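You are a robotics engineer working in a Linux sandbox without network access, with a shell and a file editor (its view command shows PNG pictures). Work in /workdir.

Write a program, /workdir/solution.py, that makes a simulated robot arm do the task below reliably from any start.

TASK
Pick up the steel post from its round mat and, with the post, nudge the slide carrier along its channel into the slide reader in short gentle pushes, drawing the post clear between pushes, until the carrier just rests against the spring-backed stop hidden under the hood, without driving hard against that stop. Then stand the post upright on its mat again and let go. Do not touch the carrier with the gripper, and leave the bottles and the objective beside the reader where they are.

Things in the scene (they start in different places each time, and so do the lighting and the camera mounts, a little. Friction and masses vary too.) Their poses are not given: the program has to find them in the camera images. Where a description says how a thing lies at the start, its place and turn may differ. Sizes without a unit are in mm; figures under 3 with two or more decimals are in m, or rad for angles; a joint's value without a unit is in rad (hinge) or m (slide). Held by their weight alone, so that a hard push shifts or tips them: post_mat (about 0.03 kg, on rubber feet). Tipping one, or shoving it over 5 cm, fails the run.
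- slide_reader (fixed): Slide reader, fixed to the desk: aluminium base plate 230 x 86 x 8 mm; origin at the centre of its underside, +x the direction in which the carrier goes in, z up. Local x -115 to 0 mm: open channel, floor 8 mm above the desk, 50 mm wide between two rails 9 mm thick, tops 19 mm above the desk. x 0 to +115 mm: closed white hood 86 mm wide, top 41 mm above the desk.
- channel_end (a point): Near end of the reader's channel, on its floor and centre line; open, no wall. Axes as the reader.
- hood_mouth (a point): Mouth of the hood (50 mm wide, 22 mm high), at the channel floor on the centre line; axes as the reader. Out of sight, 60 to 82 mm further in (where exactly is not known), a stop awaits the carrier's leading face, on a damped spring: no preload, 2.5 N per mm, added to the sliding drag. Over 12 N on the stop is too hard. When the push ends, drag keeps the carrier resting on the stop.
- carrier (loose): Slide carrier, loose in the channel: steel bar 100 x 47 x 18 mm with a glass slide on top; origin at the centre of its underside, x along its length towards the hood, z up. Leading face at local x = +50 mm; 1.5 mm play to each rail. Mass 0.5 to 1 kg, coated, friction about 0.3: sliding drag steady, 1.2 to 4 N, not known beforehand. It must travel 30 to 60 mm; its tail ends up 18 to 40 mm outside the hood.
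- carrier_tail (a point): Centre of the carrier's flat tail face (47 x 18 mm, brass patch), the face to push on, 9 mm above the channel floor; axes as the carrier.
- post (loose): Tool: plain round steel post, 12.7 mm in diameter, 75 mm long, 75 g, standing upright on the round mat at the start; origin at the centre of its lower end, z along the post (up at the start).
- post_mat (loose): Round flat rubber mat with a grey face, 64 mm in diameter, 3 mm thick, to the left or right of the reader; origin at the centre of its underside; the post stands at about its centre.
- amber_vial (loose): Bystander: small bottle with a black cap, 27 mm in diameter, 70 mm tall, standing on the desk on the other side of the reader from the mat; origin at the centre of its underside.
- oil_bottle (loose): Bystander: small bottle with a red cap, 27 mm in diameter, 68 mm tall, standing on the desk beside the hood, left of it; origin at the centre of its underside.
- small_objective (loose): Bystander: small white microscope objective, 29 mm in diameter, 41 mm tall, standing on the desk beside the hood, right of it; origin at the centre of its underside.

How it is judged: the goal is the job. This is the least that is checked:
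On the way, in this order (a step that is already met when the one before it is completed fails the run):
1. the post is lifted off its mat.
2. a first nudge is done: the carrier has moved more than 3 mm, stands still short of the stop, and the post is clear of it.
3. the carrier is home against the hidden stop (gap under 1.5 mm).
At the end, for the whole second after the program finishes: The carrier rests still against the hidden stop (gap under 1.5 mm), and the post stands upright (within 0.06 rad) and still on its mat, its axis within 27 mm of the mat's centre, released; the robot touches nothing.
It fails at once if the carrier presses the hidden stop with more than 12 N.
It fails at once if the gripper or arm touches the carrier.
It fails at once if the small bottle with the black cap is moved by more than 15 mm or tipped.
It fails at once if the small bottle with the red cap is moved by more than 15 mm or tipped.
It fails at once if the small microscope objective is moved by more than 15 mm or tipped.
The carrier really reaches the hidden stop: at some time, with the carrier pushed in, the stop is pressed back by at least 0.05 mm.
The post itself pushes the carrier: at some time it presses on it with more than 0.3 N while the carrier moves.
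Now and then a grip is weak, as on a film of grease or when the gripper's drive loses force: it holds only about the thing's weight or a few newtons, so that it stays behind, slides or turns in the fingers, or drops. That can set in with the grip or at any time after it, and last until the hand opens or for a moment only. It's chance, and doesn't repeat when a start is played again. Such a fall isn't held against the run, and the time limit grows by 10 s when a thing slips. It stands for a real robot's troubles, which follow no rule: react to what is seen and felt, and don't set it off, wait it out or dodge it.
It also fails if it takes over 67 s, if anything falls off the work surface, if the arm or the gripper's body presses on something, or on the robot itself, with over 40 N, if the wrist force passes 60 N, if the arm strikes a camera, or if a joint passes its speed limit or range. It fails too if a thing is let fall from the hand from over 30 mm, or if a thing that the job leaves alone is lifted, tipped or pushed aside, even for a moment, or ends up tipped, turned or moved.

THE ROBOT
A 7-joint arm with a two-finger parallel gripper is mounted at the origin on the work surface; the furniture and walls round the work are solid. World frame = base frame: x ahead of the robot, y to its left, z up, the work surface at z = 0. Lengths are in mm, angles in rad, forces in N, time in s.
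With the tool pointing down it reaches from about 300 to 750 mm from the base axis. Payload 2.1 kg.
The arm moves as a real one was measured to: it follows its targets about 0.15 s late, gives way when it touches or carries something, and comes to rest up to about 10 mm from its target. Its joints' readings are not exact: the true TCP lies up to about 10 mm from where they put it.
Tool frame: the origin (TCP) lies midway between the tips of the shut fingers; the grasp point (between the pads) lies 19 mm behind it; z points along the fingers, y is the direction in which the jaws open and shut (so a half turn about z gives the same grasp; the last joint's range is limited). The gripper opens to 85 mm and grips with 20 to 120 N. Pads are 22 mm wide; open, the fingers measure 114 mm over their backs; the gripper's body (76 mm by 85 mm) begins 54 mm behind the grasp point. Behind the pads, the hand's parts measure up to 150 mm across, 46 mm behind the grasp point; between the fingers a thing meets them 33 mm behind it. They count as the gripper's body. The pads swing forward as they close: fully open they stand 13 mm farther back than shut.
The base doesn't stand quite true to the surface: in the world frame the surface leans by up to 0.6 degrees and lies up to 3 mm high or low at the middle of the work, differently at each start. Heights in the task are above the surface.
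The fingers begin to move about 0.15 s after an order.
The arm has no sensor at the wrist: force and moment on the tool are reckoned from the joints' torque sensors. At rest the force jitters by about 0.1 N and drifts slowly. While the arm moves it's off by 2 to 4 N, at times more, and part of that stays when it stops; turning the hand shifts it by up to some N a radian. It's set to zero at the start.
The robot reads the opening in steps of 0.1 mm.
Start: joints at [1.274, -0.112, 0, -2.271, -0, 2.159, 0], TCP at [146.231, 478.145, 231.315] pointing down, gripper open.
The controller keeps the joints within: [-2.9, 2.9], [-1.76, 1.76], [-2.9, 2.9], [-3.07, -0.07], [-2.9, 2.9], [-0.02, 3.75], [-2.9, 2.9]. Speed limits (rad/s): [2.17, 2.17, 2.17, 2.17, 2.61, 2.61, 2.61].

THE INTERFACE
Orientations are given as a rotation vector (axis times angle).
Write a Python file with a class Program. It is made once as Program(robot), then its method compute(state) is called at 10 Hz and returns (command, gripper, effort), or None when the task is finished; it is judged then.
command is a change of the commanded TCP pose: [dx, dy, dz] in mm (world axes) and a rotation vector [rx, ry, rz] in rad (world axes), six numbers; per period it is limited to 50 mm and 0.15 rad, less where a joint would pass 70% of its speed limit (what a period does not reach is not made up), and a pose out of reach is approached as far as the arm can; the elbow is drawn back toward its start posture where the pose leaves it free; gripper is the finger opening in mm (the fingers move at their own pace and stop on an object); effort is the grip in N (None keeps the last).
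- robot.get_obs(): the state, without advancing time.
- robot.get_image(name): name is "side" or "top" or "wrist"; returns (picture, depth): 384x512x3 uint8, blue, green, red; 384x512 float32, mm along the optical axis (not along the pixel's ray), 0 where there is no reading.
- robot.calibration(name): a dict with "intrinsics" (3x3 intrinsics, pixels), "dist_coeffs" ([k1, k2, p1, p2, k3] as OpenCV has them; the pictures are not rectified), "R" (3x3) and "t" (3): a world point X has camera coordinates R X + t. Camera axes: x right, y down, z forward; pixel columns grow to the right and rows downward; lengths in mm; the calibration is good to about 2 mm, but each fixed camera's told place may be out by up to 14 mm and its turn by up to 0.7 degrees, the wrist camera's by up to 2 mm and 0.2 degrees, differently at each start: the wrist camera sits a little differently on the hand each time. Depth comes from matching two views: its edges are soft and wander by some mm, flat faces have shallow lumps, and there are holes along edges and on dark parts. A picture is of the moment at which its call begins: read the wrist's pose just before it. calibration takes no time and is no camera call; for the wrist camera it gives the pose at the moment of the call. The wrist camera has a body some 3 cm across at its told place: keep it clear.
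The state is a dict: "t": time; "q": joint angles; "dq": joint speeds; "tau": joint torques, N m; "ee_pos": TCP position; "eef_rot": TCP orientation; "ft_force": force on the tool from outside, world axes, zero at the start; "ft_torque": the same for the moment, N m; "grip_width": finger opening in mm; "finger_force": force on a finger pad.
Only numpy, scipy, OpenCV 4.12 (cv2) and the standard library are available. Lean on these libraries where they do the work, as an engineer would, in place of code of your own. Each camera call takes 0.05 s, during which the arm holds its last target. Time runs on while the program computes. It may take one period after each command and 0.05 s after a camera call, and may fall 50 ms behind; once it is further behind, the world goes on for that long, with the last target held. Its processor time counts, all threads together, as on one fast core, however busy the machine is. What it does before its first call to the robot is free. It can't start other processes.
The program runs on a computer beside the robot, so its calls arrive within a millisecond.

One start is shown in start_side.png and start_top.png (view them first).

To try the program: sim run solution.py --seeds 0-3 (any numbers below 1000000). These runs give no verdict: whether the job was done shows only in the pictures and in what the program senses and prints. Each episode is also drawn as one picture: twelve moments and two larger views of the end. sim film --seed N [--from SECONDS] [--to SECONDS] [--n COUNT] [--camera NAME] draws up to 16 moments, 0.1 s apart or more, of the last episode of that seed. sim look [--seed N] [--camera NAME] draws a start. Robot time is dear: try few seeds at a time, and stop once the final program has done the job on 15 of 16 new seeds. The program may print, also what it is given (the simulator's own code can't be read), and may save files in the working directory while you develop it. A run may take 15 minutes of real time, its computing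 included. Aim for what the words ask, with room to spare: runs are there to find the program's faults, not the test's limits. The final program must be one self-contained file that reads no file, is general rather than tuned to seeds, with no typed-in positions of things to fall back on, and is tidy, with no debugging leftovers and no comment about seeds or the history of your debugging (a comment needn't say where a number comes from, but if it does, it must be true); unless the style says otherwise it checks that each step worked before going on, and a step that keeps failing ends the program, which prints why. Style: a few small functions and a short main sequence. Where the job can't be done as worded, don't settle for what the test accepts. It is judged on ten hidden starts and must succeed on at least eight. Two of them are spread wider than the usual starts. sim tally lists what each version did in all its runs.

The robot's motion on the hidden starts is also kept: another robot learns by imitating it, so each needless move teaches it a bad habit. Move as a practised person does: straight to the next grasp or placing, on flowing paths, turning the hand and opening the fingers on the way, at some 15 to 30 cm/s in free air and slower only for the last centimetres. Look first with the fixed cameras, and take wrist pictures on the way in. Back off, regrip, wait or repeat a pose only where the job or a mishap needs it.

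View /workdir/start_side.png

View /workdir/start_top.png

```bash
cd /workdir; ls -la; sim --help; sim run --help; sim look --help; sim film --help; nproc; python3 -c "import cv2,scipy,numpy;print(cv2.__version__,scipy.__version__,numpy.__version__)"; python3 -c "import matplotlib"
```

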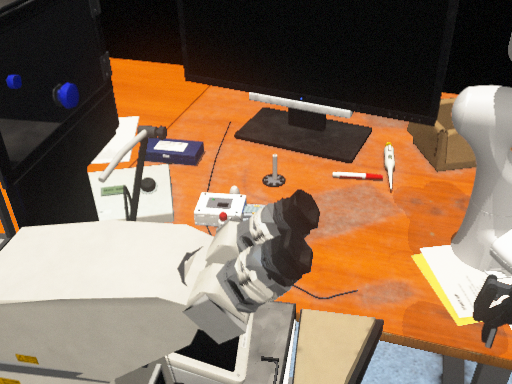

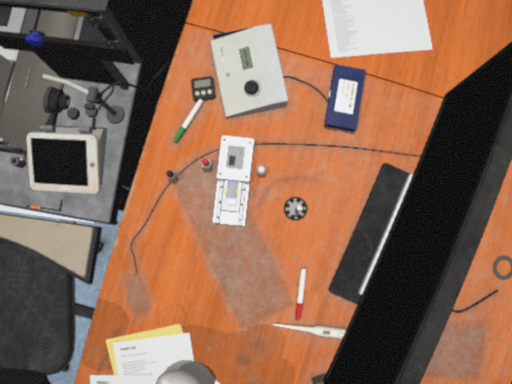

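```text
total 656
drwxr-xr-x  3 agent agent   4096 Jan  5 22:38 .
drwxr-xr-x 23 root  root    4096 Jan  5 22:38 ..
drwxr-xr-x  2 agent agent   4096 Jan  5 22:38 pics
-rw-r--r--  1 agent agent 323391 Jan  1  1970 start_side.png
-rw-r--r--  1 agent agent 334870 Jan  1  1970 start_top.png
usage: sim [-h] {run,look,film,tally} ...

positional arguments:
  {run,look,film,tally}

options:
  -h, --help            show this help message and exit
usage: sim run [-h] [--seeds SEEDS] [--film] program

positional arguments:
  program

options:
  -h, --help     show this help message and exit
  --seeds SEEDS
  --film
usage: sim look [-h] [--seed SEED] [--camera CAMERA]

options:
  -h, --help       show this help message and exit
  --seed SEED
  --camera CAMERA
usage: sim film [-h] [--seed SEED] [--from START] [--to STOP] [--n N]
                [--camera CAMERA]

options:
  -h, --help       show this help message and exit
  --seed SEED
  --from START
  --to STOP
  --n N
  --camera CAMERA
4
4.12.0 1.16.1 2.3.5
Traceback (most recent call last):
  File "<string>", line 1, in <module>
    import matplotlib
ModuleNotFoundError: No module named 'matplotlib'
```

```bash
cd /workdir; mkdir -p dev; cat > dev/grab.py <<'E'
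import numpy as np, pickle, time, os
class Program:
    def __init__(s, robot):
        s.r=robot
    def compute(s, st):
        d={'st':st}
        for n in ('top','side','wrist'):
            d[n]=(s.r.calibration(n),)+tuple(s.r.get_image(n))
        k=int(abs(d['top'][0]['t'][0])*1000)%100000
        pickle.dump(d,open(f'/workdir/dev/g_{k}.pkl','wb'))
        print(k, os.getcwd())
        if k%1==0:
            for n in ('top','side','wrist'):
                c=d[n][0]; print(n, -np.array(c['R']).T@np.array(c['t']))
        return None
E
time sim run dev/grab.py --seeds 0-5; ls dev pics; sim tally
```

```text
seed 0: ran (1.45 s)
  peaks (forces smoothed over 0.04 s; joint_speed as a share of its limit): {'wrist_N': 0.03, 'joint_speed': 0.0}
  printed:
    47627 /workdir
    top [ 413.58291699 -154.9735151  1360.28820755]
    side [427.92506348 913.91220323 795.45911109]
    wrist [128.45838256 397.07812002 373.49794339]
seed 1: ran (1.45 s)
  peaks (forces smoothed over 0.04 s; joint_speed as a share of its limit): {'wrist_N': 0.03, 'joint_speed': 0.0}
  printed:
    47525 /workdir
    top [ 414.38174188 -154.33563357 1347.42150282]
    side [452.31149513 922.92772881 810.72501453]
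    wrist [128.45920443 397.07933561 373.49759799]
seed 2: ran (1.45 s)
  peaks (forces smoothed over 0.04 s; joint_speed as a share of its limit): {'wrist_N': 0.03, 'joint_speed': 0.0}
  printed:
    43779 /workdir
    top [ 394.0797963  -176.02643382 1383.64319555]
    side [451.46040524 916.73401062 814.23177632]
    wrist [128.46094915 397.07671081 373.4963749 ]
seed 3: ran (1.45 s)
  peaks (forces smoothed over 0.04 s; joint_speed as a share of its limit): {'wrist_N': 0.06, 'joint_speed': 0.0}
  printed:
    62782 /workdir
    top [ 397.17472255 -170.31305785 1374.25256016]
    side [419.23311449 921.15680155 805.37733007]
    wrist [128.45914548 397.07771045 373.49763176]
seed 4: ran (1.45 s)
  peaks (forces smoothed over 0.04 s; joint_speed as a share of its limit): {'wrist_N': 0.04, 'joint_speed': 0.0}
  printed:
    48533 /workdir
    top [ 414.93676818 -155.66188461 1343.36206728]
    side [439.02112095 922.43390522 813.224637  ]
    wrist [128.45867399 397.07978519 373.49751161]
seed 5: ran (1.45 s)
  peaks (forces smoothed over 0.04 s; joint_speed as a share of its limit): {'wrist_N': 0.04, 'joint_speed': 0.0}
  printed:
    52391 /workdir
    top [ 384.24703097 -171.08003284 1371.30199075]
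    side [452.29857    904.58552342 809.59549879]
    wrist [128.46059384 397.076587   373.49665282]
6 run
dev:
g_43779.pkl
g_47525.pkl
g_47627.pkl
g_48533.pkl
g_52391.pkl
g_62782.pkl
grab.py

pics:
version 1, dev/grab.py: 6 runs, on seeds 0-5; peak wrist force 0 N, highest fall 0 mm, largest shift of a thing to be left alone 0 mm
The program as it stands hasn't run.

real	0m8.058s
user	0m0.016s
sys	0m0.008s
```

```bash
cd /workdir/dev; i=0; for k in 47627 47525 43779 62782 48533 52391; do mv g_$k.pkl s$i.pkl; i=$((i+1)); done
cat > v.py <<'E'
import pickle,numpy as np,cv2
np.set_printoptions(precision=3,suppress=True)
D=[pickle.load(open(f's{i}.pkl','rb')) for i in range(6)]
print(D[0]['st'])
for n in ('top','side','wrist'): print(n,D[0][n][0])
for n in ('top','side'):
    ims=[d[n][1] for d in D]
    cv2.imwrite(f'all_{n}.png',np.vstack([np.hstack(ims[:3]),np.hstack(ims[3:])]))
cv2.imwrite('w.png',D[0]['wrist'][1])
E
python3 v.py
```

View /workdir/dev/all_top.png

View /workdir/dev/all_side.png

View /workdir/dev/w.png

```text
{'t': 0.0, 'q': array([ 1.274, -0.112,  0.   , -2.272, -0.   ,  2.159,  0.   ]), 'dq': array([-0.001, -0.   , -0.001,  0.   ,  0.   ,  0.001, -0.   ]), 'tau': array([ -0.055, -26.29 ,  -0.181,  22.541,   0.575,   2.488,   0.05 ]), 'ee_pos': array([146.116, 477.773, 231.086]), 'eef_rot': array([ 2.525,  1.868, -0.001]), 'ft_force': array([0., 0., 0.]), 'ft_torque': array([-0.003, -0.002, -0.004]), 'finger_force': 0.0, 'grip_width': 85.377}
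top {'intrinsics': array([[516.255,   0.   , 258.313],
       [  0.   , 516.255, 195.187],
       [  0.   ,   0.   ,   1.   ]]), 'dist_coeffs': array([-0.181,  0.   ,  0.   ,  0.   ,  0.   ]), 'R': array([[-0.003, -1.   , -0.004],
       [-0.996,  0.003, -0.087],
       [ 0.087,  0.004, -0.996]]), 't': array([-147.627,  531.027, 1319.723])}
side {'intrinsics': array([[529.71 ,   0.   , 262.632],
       [  0.   , 529.71 , 189.852],
       [  0.   ,   0.   ,   1.   ]]), 'dist_coeffs': array([-0.014,  0.   ,  0.   ,  0.   ,  0.   ]), 'R': array([[-0.998, -0.066, -0.006],
       [-0.033,  0.568, -0.823],
       [ 0.057, -0.821, -0.569]]), 't': array([ 491.764,  149.489, 1177.68 ])}
wrist {'intrinsics': array([[357.484,   0.   , 254.932],
       [  0.   , 357.484, 184.756],
       [  0.   ,   0.   ,   1.   ]]), 'dist_coeffs': array([0.002, 0.   , 0.   , 0.   , 0.   ]), 'R': array([[-0.956,  0.293,  0.   ],
       [ 0.277,  0.907,  0.317],
       [ 0.093,  0.303, -0.948]]), 't': array([   6.648, -514.212,  221.845])}
```

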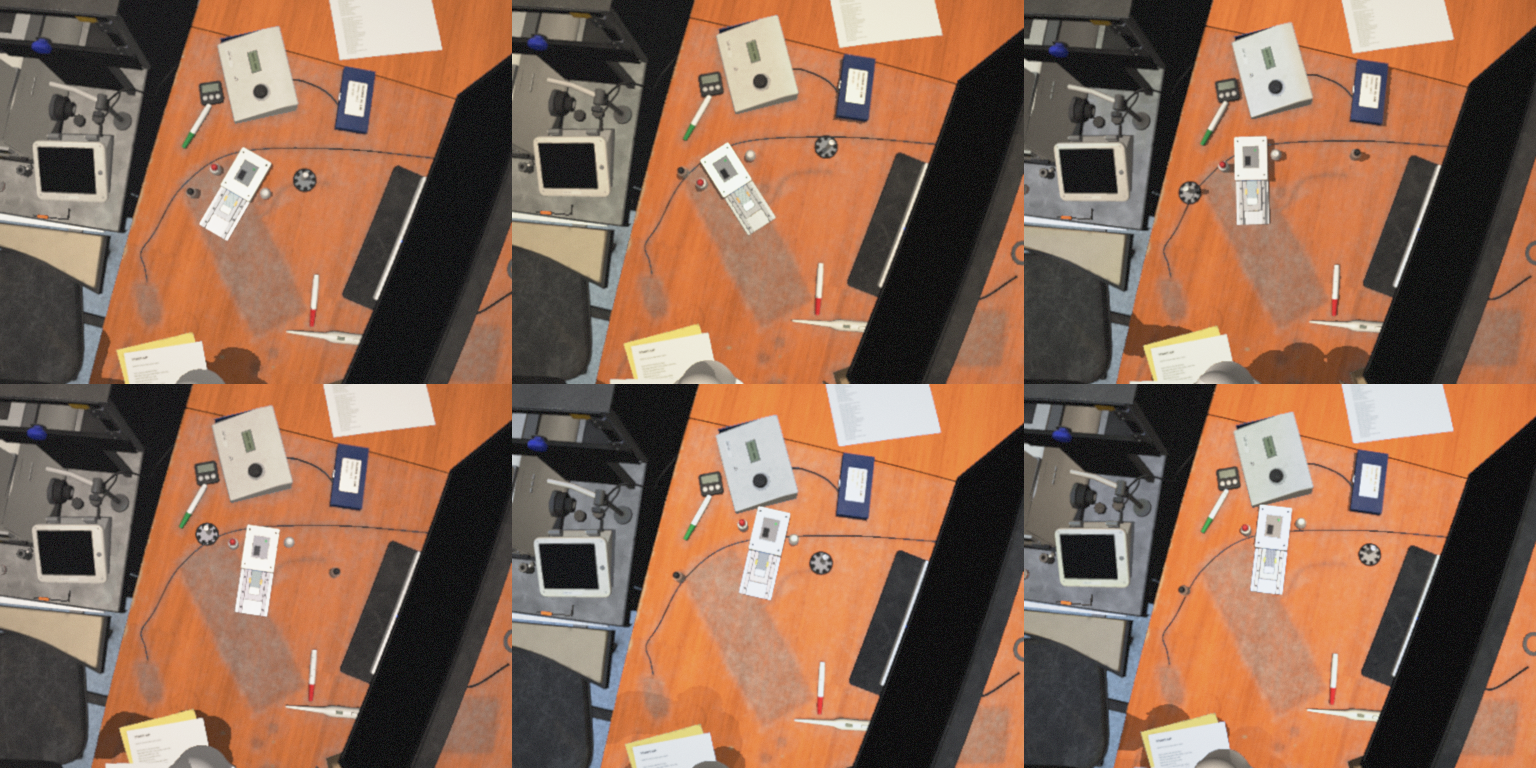

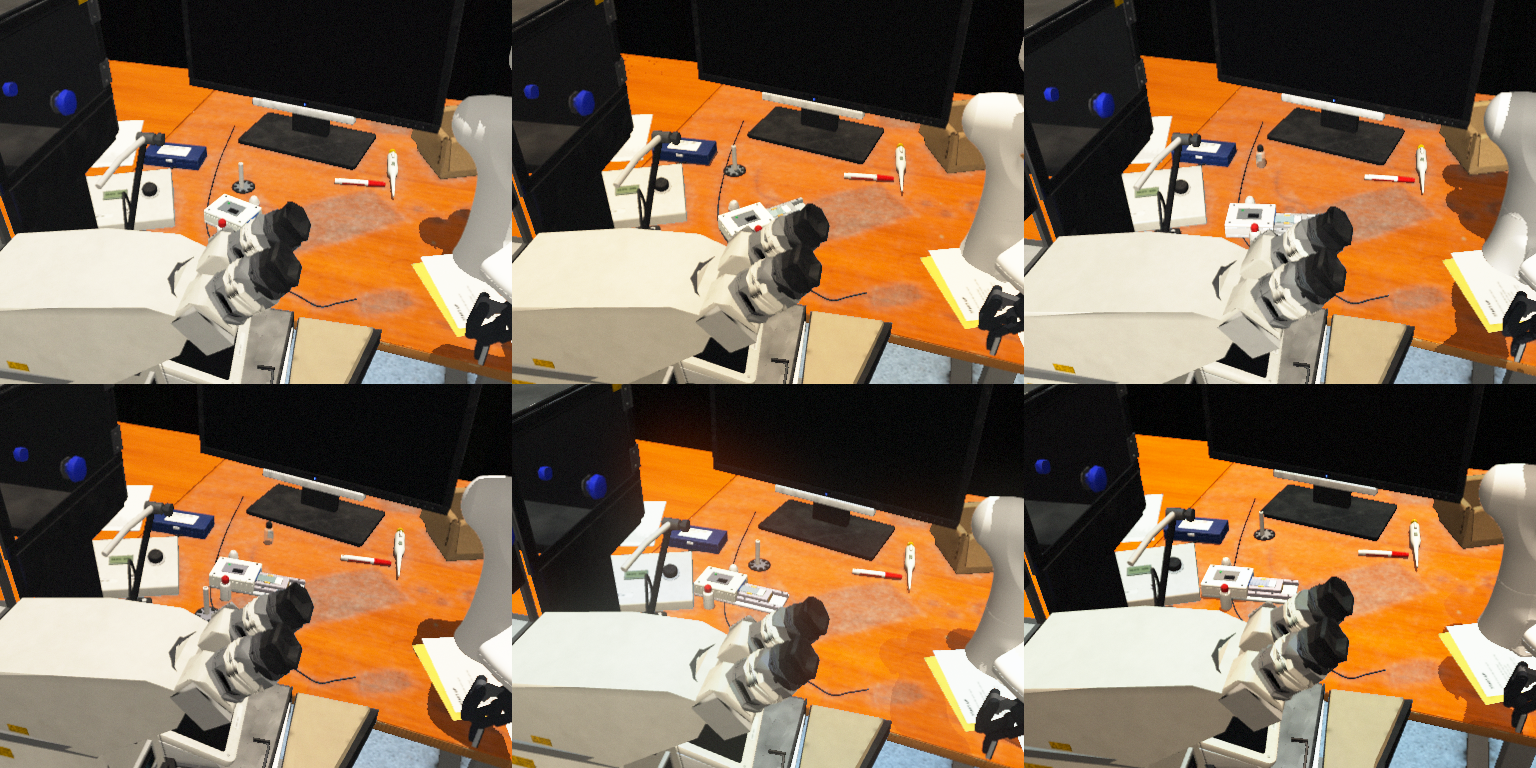

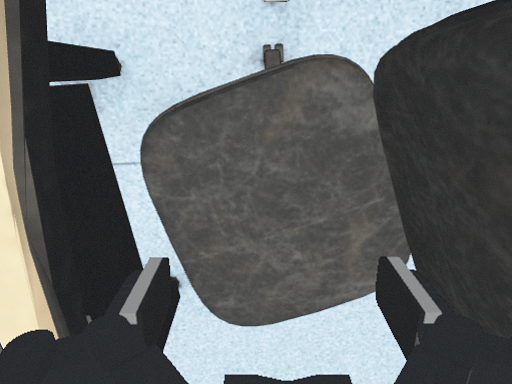

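```bash
cd /workdir/dev; cat > u.py <<'E'
import pickle,numpy as np,cv2
np.set_printoptions(precision=3,suppress=True,linewidth=160)
def cloud(c,dep):
    v,u=np.mgrid[:384,:512]
    xy=cv2.undistortPoints(np.stack([u,v],-1).reshape(-1,1,2).astype(np.float32),c['intrinsics'],c['dist_coeffs']).reshape(384,512,2)
    P=np.dstack([xy,np.ones((384,512))])*dep[...,None]
    return (P-c['t'])@c['R']
def col(z,lo,hi,valid):
    im=cv2.applyColorMap(np.clip((z-lo)/(hi-lo)*255,0,255).astype(np.uint8),cv2.COLORMAP_TURBO); im[~valid]=0; return im
E
cat > v.py <<'E'
from u import *
D=[pickle.load(open(f's{i}.pkl','rb')) for i in range(6)]
rows=[]
for d in D[:3]:
    c,im,dep=d['top'];P=cloud(c,dep)
    s=np.s_[110:260,140:350]
    rows.append(np.hstack([cv2.resize(x[s],None,fx=3,fy=3,interpolation=cv2.INTER_NEAREST) for x in (im,col(P[...,2],-20,80,dep>0))]))
cv2.imwrite('a.png',np.vstack(rows))
H=np.full((300,350),-100.)
for n in ('top','side'):
    c,im,dep=D[0][n];P=cloud(c,dep)[dep>0]
    i=((1200-P[:,0])/5).astype(int);j=((900-P[:,1])/5).astype(int);ok=(i>=0)&(i<300)&(j>=0)&(j<350)
    np.maximum.at(H,(i[ok],j[ok]),P[ok,2])
im=cv2.resize(col(H,0,500,H>-100),None,fx=3,fy=3,interpolation=0)
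for x in range(-200,1200,200):
    cv2.line(im,(0,(1200-x)*3//5),(1050,(1200-x)*3//5),(128,128,128));cv2.putText(im,str(x),(0,(1200-x)*3//5),0,.5,(255,255,255))
for y in range(-800,900,200):
    cv2.line(im,((900-y)*3//5,0),((900-y)*3//5,900),(128,128,128));cv2.putText(im,str(y),((900-y)*3//5,15),0,.5,(255,255,255))
cv2.imwrite('b.png',im)
print('y',list(range(700,-600,-50)))
for x in range(900,0,-50): print(x,' '.join('%4d'%H[(1200-x)//5:(1200-x)//5+10,(900-y)//5:(900-y)//5+10].max() for y in range(700,-600,-50)))
from scipy.spatial.transform import Rotation as Ro
st=D[0]['st'];R=Ro.from_rotvec(st['eef_rot']).as_matrix();c=D[0]['wrist'][0]
print(R, R.T@(-c['R'].T@c['t']-st['ee_pos']), c['R']@R)
E
python3 v.py
```

View /workdir/dev/a.png

View /workdir/dev/b.png

```text
y [700, 650, 600, 550, 500, 450, 400, 350, 300, 250, 200, 150, 100, 50, 0, -50, -100, -150, -200, -250, -300, -350, -400, -450, -500, -550]
900 -100 -100 -100 -100 -100  351  378  390  410  489  539  533  535  442   56   59  146  140  301   27   10   42   41   40   10    9
850 -100 -100 -100 -100 -100  367  445  520  614  614  565  560  584   26  225  189  352  125   83   36   13   43   45   43   12   10
800 -100 -100  274  374  375  435  541  615  634  637  637  636  636  540  277  250  133   91   82   58   16   44   41   35   12    9
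750 -100 -100  388  386  385  383  362  143  491  489  391  584  575  311   25   43   63   68   64   11   21   44   42   11   13    8
700 -100 -100  395  396  394  393  366  151  279  373  403  373  317   28   17   18   38   14   11   15   14   22   40   10   10  512
650 -100 -100  402  402  400  400  368  304  285  151  383   15   16   15   75   50   53   52   12   13   14   10   12   13   20  546
600 -100 -100  406  407  406  403  357  134  134  132   53   16   15   63   79   54   54   53   15   81   23   11   13   25  404  586
550 -100 -100  430  431  421  418  369  111  110  108   52   18   15   79   51   52   52   51   12   12   11   12   13   24  598  592
500 -100 -100  472  470  468  435  395   73  295  270  251  188   17  121   98   45   28   14   13   14   15   14   22  141  600   60
450 -100 -100  478  479  479  449  325  305  280  163  175  128  102   21   20   33   13   17   15   12   13   14   25  599  600  572
400 -100 -100  -85   81   83   84   83   83   81   74  165   16   84   68   15   19   17   15   16   12   12   20   28  600  599   59
350 -100 -100 -100 -100  -19   52   80   84   83   56   18   17   16   16   16   16   14   14   17   29   19   25  599  601  594  497
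300 -100 -100 -100 -100 -100 -100 -100   64   76   40   17   15   15   16   16   16   15   16   15   25   14   27  601  601  528  389
250 -100 -100 -100  430  433  290 -100 -100   10   17   16   17   15   15   16   15   15   15   13   24   14  588  601  599   73   50
200 -100 -100 -100  381  434  358  242  276   16   17   18   15   17   15   15   17   15   16   30   30   38  599  600  569   72   31
150 -100 -100 -100 -100  253  288  275  272   32   34   17   18   20  365  369  351   15   16   15   17   26  461  111    8  366  303
100 -100 -100 -100 -100 -100 -100 -100  195  172  171  166   59   40  377  379  360  329  281  243   17  461  457   98   77   41    7
50 -100 -100 -100 -100 -100 -100 -100    8   30   96   51   34  332  379  455  441  424  318  176  214  130  449  388  381  323 -100
[[ 0.292  0.956 -0.   ]
 [ 0.956 -0.292 -0.001]
 [-0.001  0.    -1.   ]] [ -82.423    6.715 -142.359] [[ 0.    -1.    -0.   ]
 [ 0.948  0.    -0.318]
 [ 0.318 -0.     0.948]]
```

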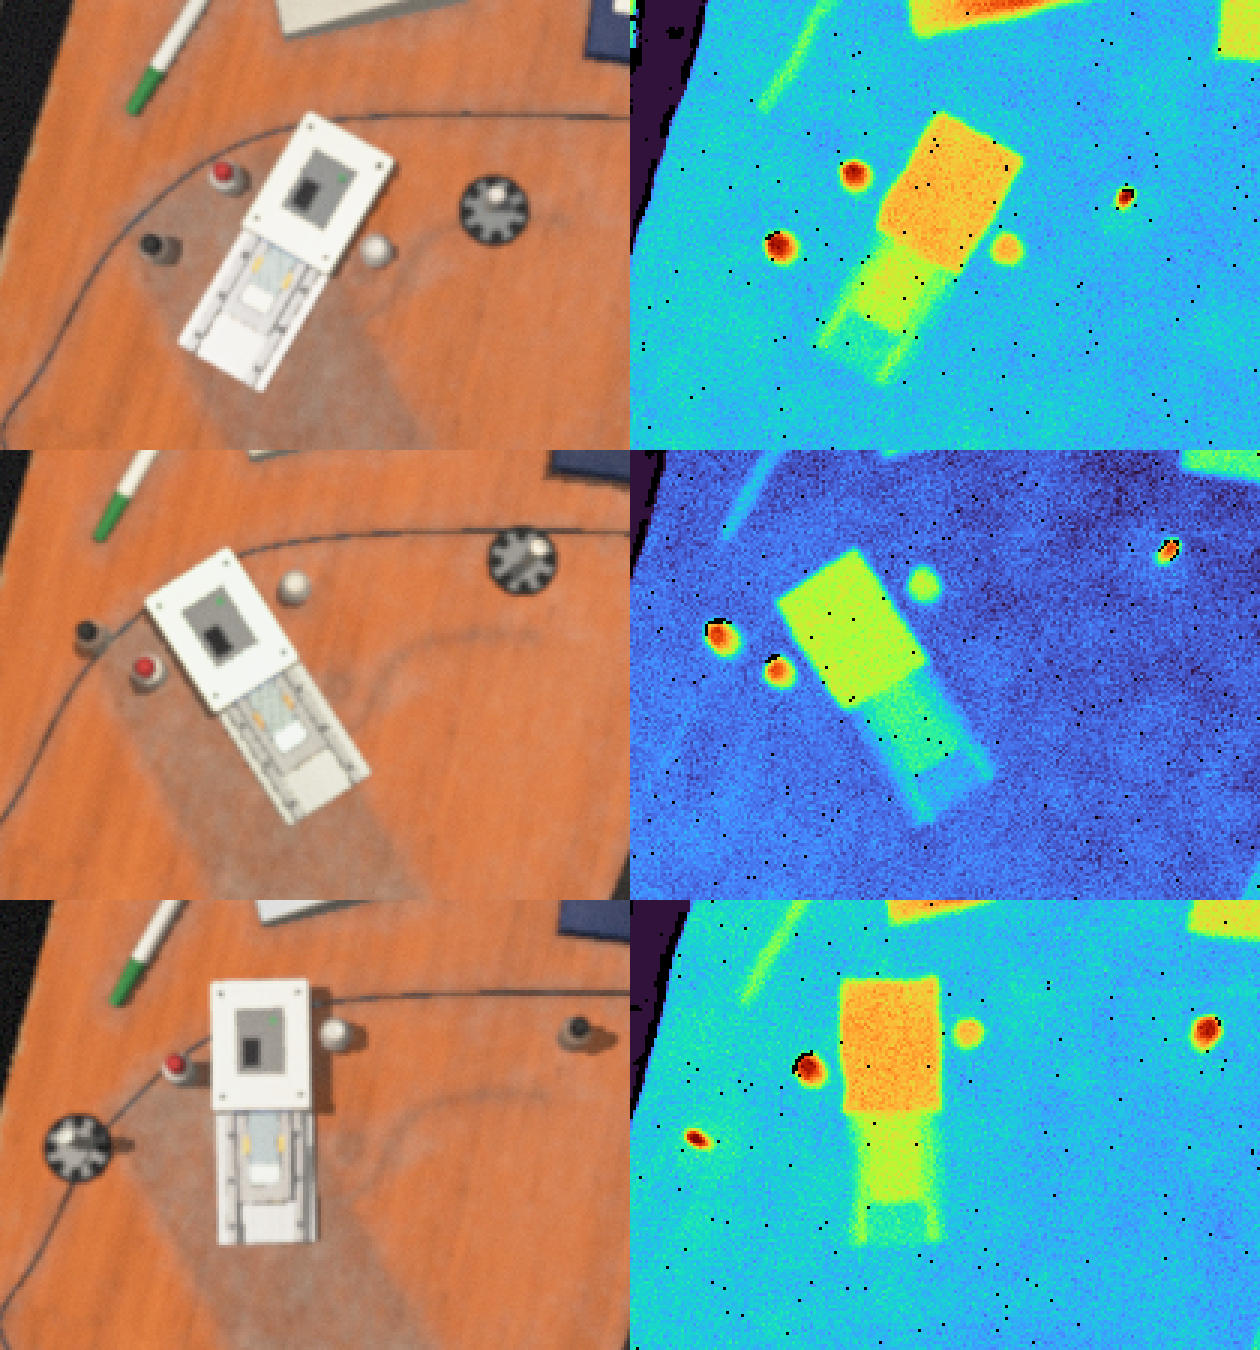

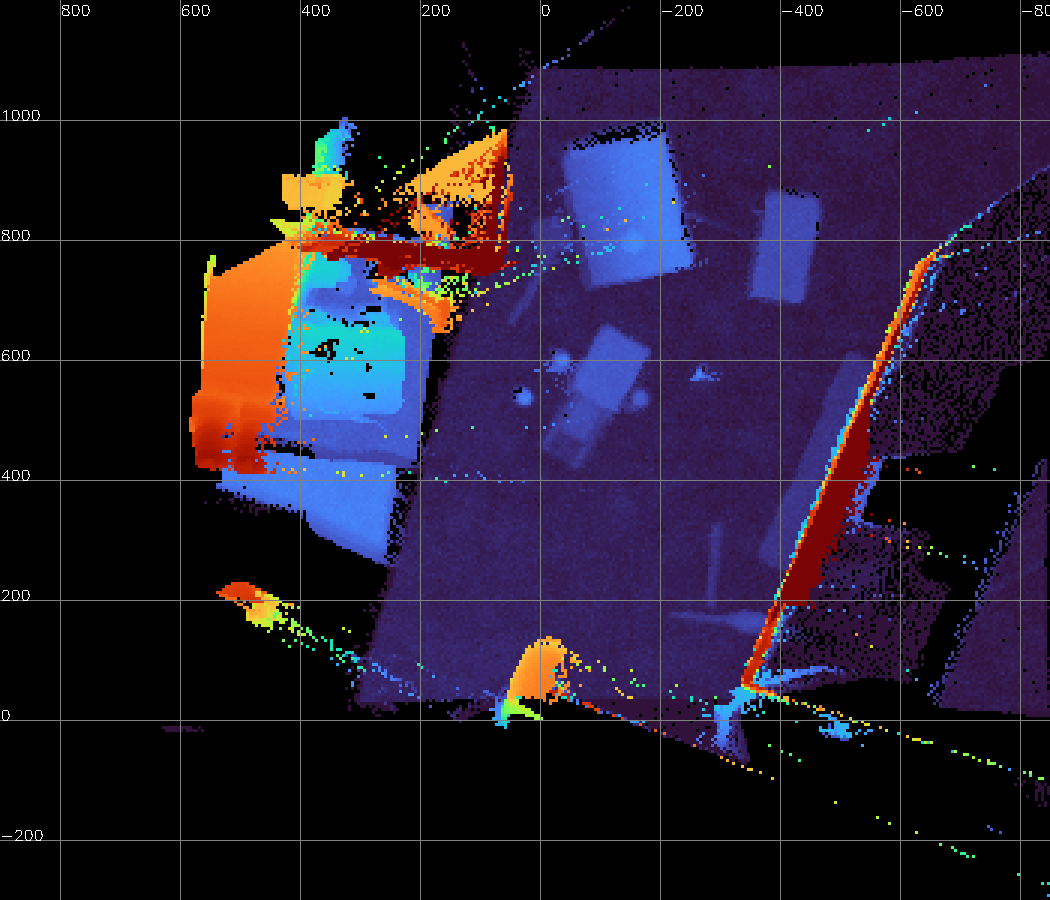

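```bash
cd /workdir/dev; cat > base.py <<'E'
import cv2
import numpy as np
from scipy import ndimage
from scipy.spatial.transform import Rotation
cv2.setNumThreads(1)
UP = np.array([0.0, 0.0, 1.0])

class View:
    """One picture with its calibration and its pixels' world points (NaN where depth is missing)."""
    rays = {}
    def __init__(self, robot, name):
        cal = robot.calibration(name)
        self.K, self.dist, self.R, self.t = (np.asarray(cal[k], float) for k in ("intrinsics", "dist_coeffs", "R", "t"))
        self.picture, depth = robot.get_image(name)
        if name not in self.rays:
            pixels = np.indices(depth.shape, np.float32)[::-1].reshape(2, -1).T.copy()
            flat = cv2.undistortPoints(pixels[:, None], self.K, self.dist)
            self.rays[name] = np.dstack([flat.reshape(*depth.shape, 2), np.ones_like(depth)])
        self.eye = -self.R.T @ self.t
        local = self.rays[name] * np.where(depth > 0, depth, np.nan)[..., None]
        self.points = cv2.transform(local, np.c_[self.R.T, self.eye])
    def pixels(self, points):
        p = np.asarray(points, float)
        return cv2.projectPoints(p.reshape(-1, 3), cv2.Rodrigues(self.R)[0], self.t, self.K, self.dist)[0].reshape(*p.shape[:-1], 2)
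    def colours(self, points):
        uv = self.pixels(points).astype(np.float32)
        return cv2.remap(self.picture, uv.reshape(-1, uv.shape[-2], 2), None, cv2.INTER_LINEAR).astype(float).reshape(*uv.shape[:-1], 3)

def desk_plane(points):
    p = points[::4, ::4].reshape(-1, 3)
    p = p[(np.abs(p[:, 2]) < 35) & (np.hypot(p[:, 0], p[:, 1]) < 900)]
    rows = np.c_[p[:, :2], np.ones(len(p))]
    plane = np.array([0, 0, np.median(p[:, 2])])
    for band in (12, 6, 4, 3):
        near = np.abs(rows @ plane - p[:, 2]) < band
        plane = np.linalg.lstsq(rows[near], p[near, 2], rcond=None)[0]
    return plane

def blobs(mask, least):
    labels, _ = ndimage.label(mask)
    for i, box in enumerate(ndimage.find_objects(labels), 1):
        rows, cols = np.nonzero(labels[box] == i)
        if len(rows) >= least:
            yield rows + box[0].start, cols + box[1].start

def ring(centre, radii, count=36):
    a = np.linspace(0, 2*np.pi, count, endpoint=False)
    return centre + np.multiply.outer(radii, np.c_[np.cos(a), np.sin(a), 0*a])

def survey(view):
    P = view.points
    pl = desk_plane(P)
    h = P[..., 2] - P[..., :2] @ pl[:2] - pl[2]
    reach = np.hypot(P[..., 0], P[..., 1])
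    h[(reach > 850) | (reach < 250)] = np.nan
    smooth = cv2.medianBlur(np.nan_to_num(h).astype(np.float32), 3)
    best = []
    for b in blobs(ndimage.binary_opening(np.abs(smooth - 42) < 8, iterations=3), 400):
        xy = P[b][:, :2]; xy = xy[np.isfinite(xy[:, 0])]
        c, size, ang = cv2.minAreaRect(xy)
        near = np.linalg.norm(P[..., :2] - c, axis=-1) < 200
        q, z = P[near][:, :2] - c, smooth[near]
        for k in range(4):
            a = np.radians(ang) + k*np.pi/2
            ax = np.array([np.cos(a), np.sin(a)]); x = q@ax + 57.5; y = np.abs(q@[-ax[1], ax[0]])
            m = np.select([(y > 43) | (np.abs(x) > 115), x > 0, (y < 25) & (x > -70), (y > 25) & (y < 34)], [0, 41, 26, 19], 8)
            ins = (np.abs(x) < 125) & (y < 52)
            best.append((np.mean(np.abs(m - z)[ins]), np.array(c) - 57.5*ax, a, size))
    best.sort(key=lambda b: b[0])
    posts = []
    for b in blobs((h > 35) & (h < 95), 4):
        if len(b[0]) > 200: continue
        c = np.median(P[b], axis=0); c[2] = c[:2]@pl[:2] + pl[2]
        col = view.colours(ring(c, np.array([25, 40]))).max(-1)
        d = np.linalg.norm(P[..., :2] - c[:2], axis=-1)
        flat = np.mean(np.abs(h[(d > 18) & (d < 42)]) < 9) if ((d > 18) & (d < 42)).any() else 0
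        posts.append((flat*(1 - np.median(col[0])/max(1,np.median(col[1]))), c, len(b[0])))
    posts.sort(key=lambda b: -b[0])
    return best, posts
E
cat > t.py <<'E'
from base import *
import pickle,time
np.set_printoptions(precision=2,suppress=True,linewidth=200,legacy='1.25')
class Fake:
    def __init__(s,d): s.d=d; View.rays.clear()
    def calibration(s,n): return s.d[n][0]
    def get_image(s,n): return s.d[n][1:]
for i in range(6):
    f=Fake(pickle.load(open(f's{i}.pkl','rb')));t=time.time()
    b,p=survey(View(f,'top'));print(i,time.time()-t,b[0],[round(x[0],1) for x in b[1:3]],'\n   ',p[:2])
E
python3 t.py
```

```text
0 0.23395276069641113 (3.6568201566869503, array([535.53, -85.62]), 5.723177790528542, (83.29289245605469, 115.2701644897461)) [10.1, 12.6] 
    [(0.5380683624801271, array([ 575.07, -266.24,    5.1 ], dtype=float32), 21), (0.20586602227227227, array([ 710.27, -382.33,    3.81], dtype=float32), 5)]
1 0.24214506149291992 (3.428912741439312, array([504.6 , -71.79]), 0.5442033533466193, (115.07563018798828, 82.2577133178711)) [7.9, 12.8] 
    [(0.41643139469226426, array([ 613.84, -312.32,  -10.06], dtype=float32), 30), (0.24047469019113635, array([ 708.14, -356.18,  -11.51], dtype=float32), 16)]
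2 0.21770143508911133 (3.720365081769945, array([555.86, -76.67]), 6.261076010125858, (84.92533111572266, 115.93897247314453)) [11.6, 12.8] 
    [(0.5135890211472711, array([536.21,  87.79,   9.49], dtype=float32), 29), (0.20383920935094557, array([ 625.29, -147.24,    7.2 ], dtype=float32), 32)]
3 0.19740033149719238 (3.6244758731136115, array([ 528.  , -165.75]), 6.136072288563609, (80.89614868164062, 118.64032745361328)) [13.2, 14.1] 
    [(0.37249750477784693, array([634.9 , -37.37,   2.38], dtype=float32), 36), (0.2028437481187165, array([ 728.68, -374.62,    4.82], dtype=float32), 10)]
4 0.2340404987335205 (4.164035118901646, array([ 595.44, -154.46]), 6.00900994347873, (80.77166748046875, 112.44259643554688)) [13.1, 13.9] 
    [(0.528551430183239, array([ 570.91, -305.7 ,  -10.28], dtype=float32), 32), (0.1579685899514817, array([ 699.07, -383.89,  -11.65], dtype=float32), 4)]
5 0.23734784126281738 (3.9576265951331373, array([ 596.21, -137.52]), 6.143721952478753, (81.78324890136719, 112.69564819335938)) [13.1, 13.2] 
    [(0.3800698422842535, array([ 584.15, -397.91,  -11.14], dtype=float32), 37), (0.18338633579229988, array([ 724.4 , -373.88,  -11.17], dtype=float32), 4)]
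```

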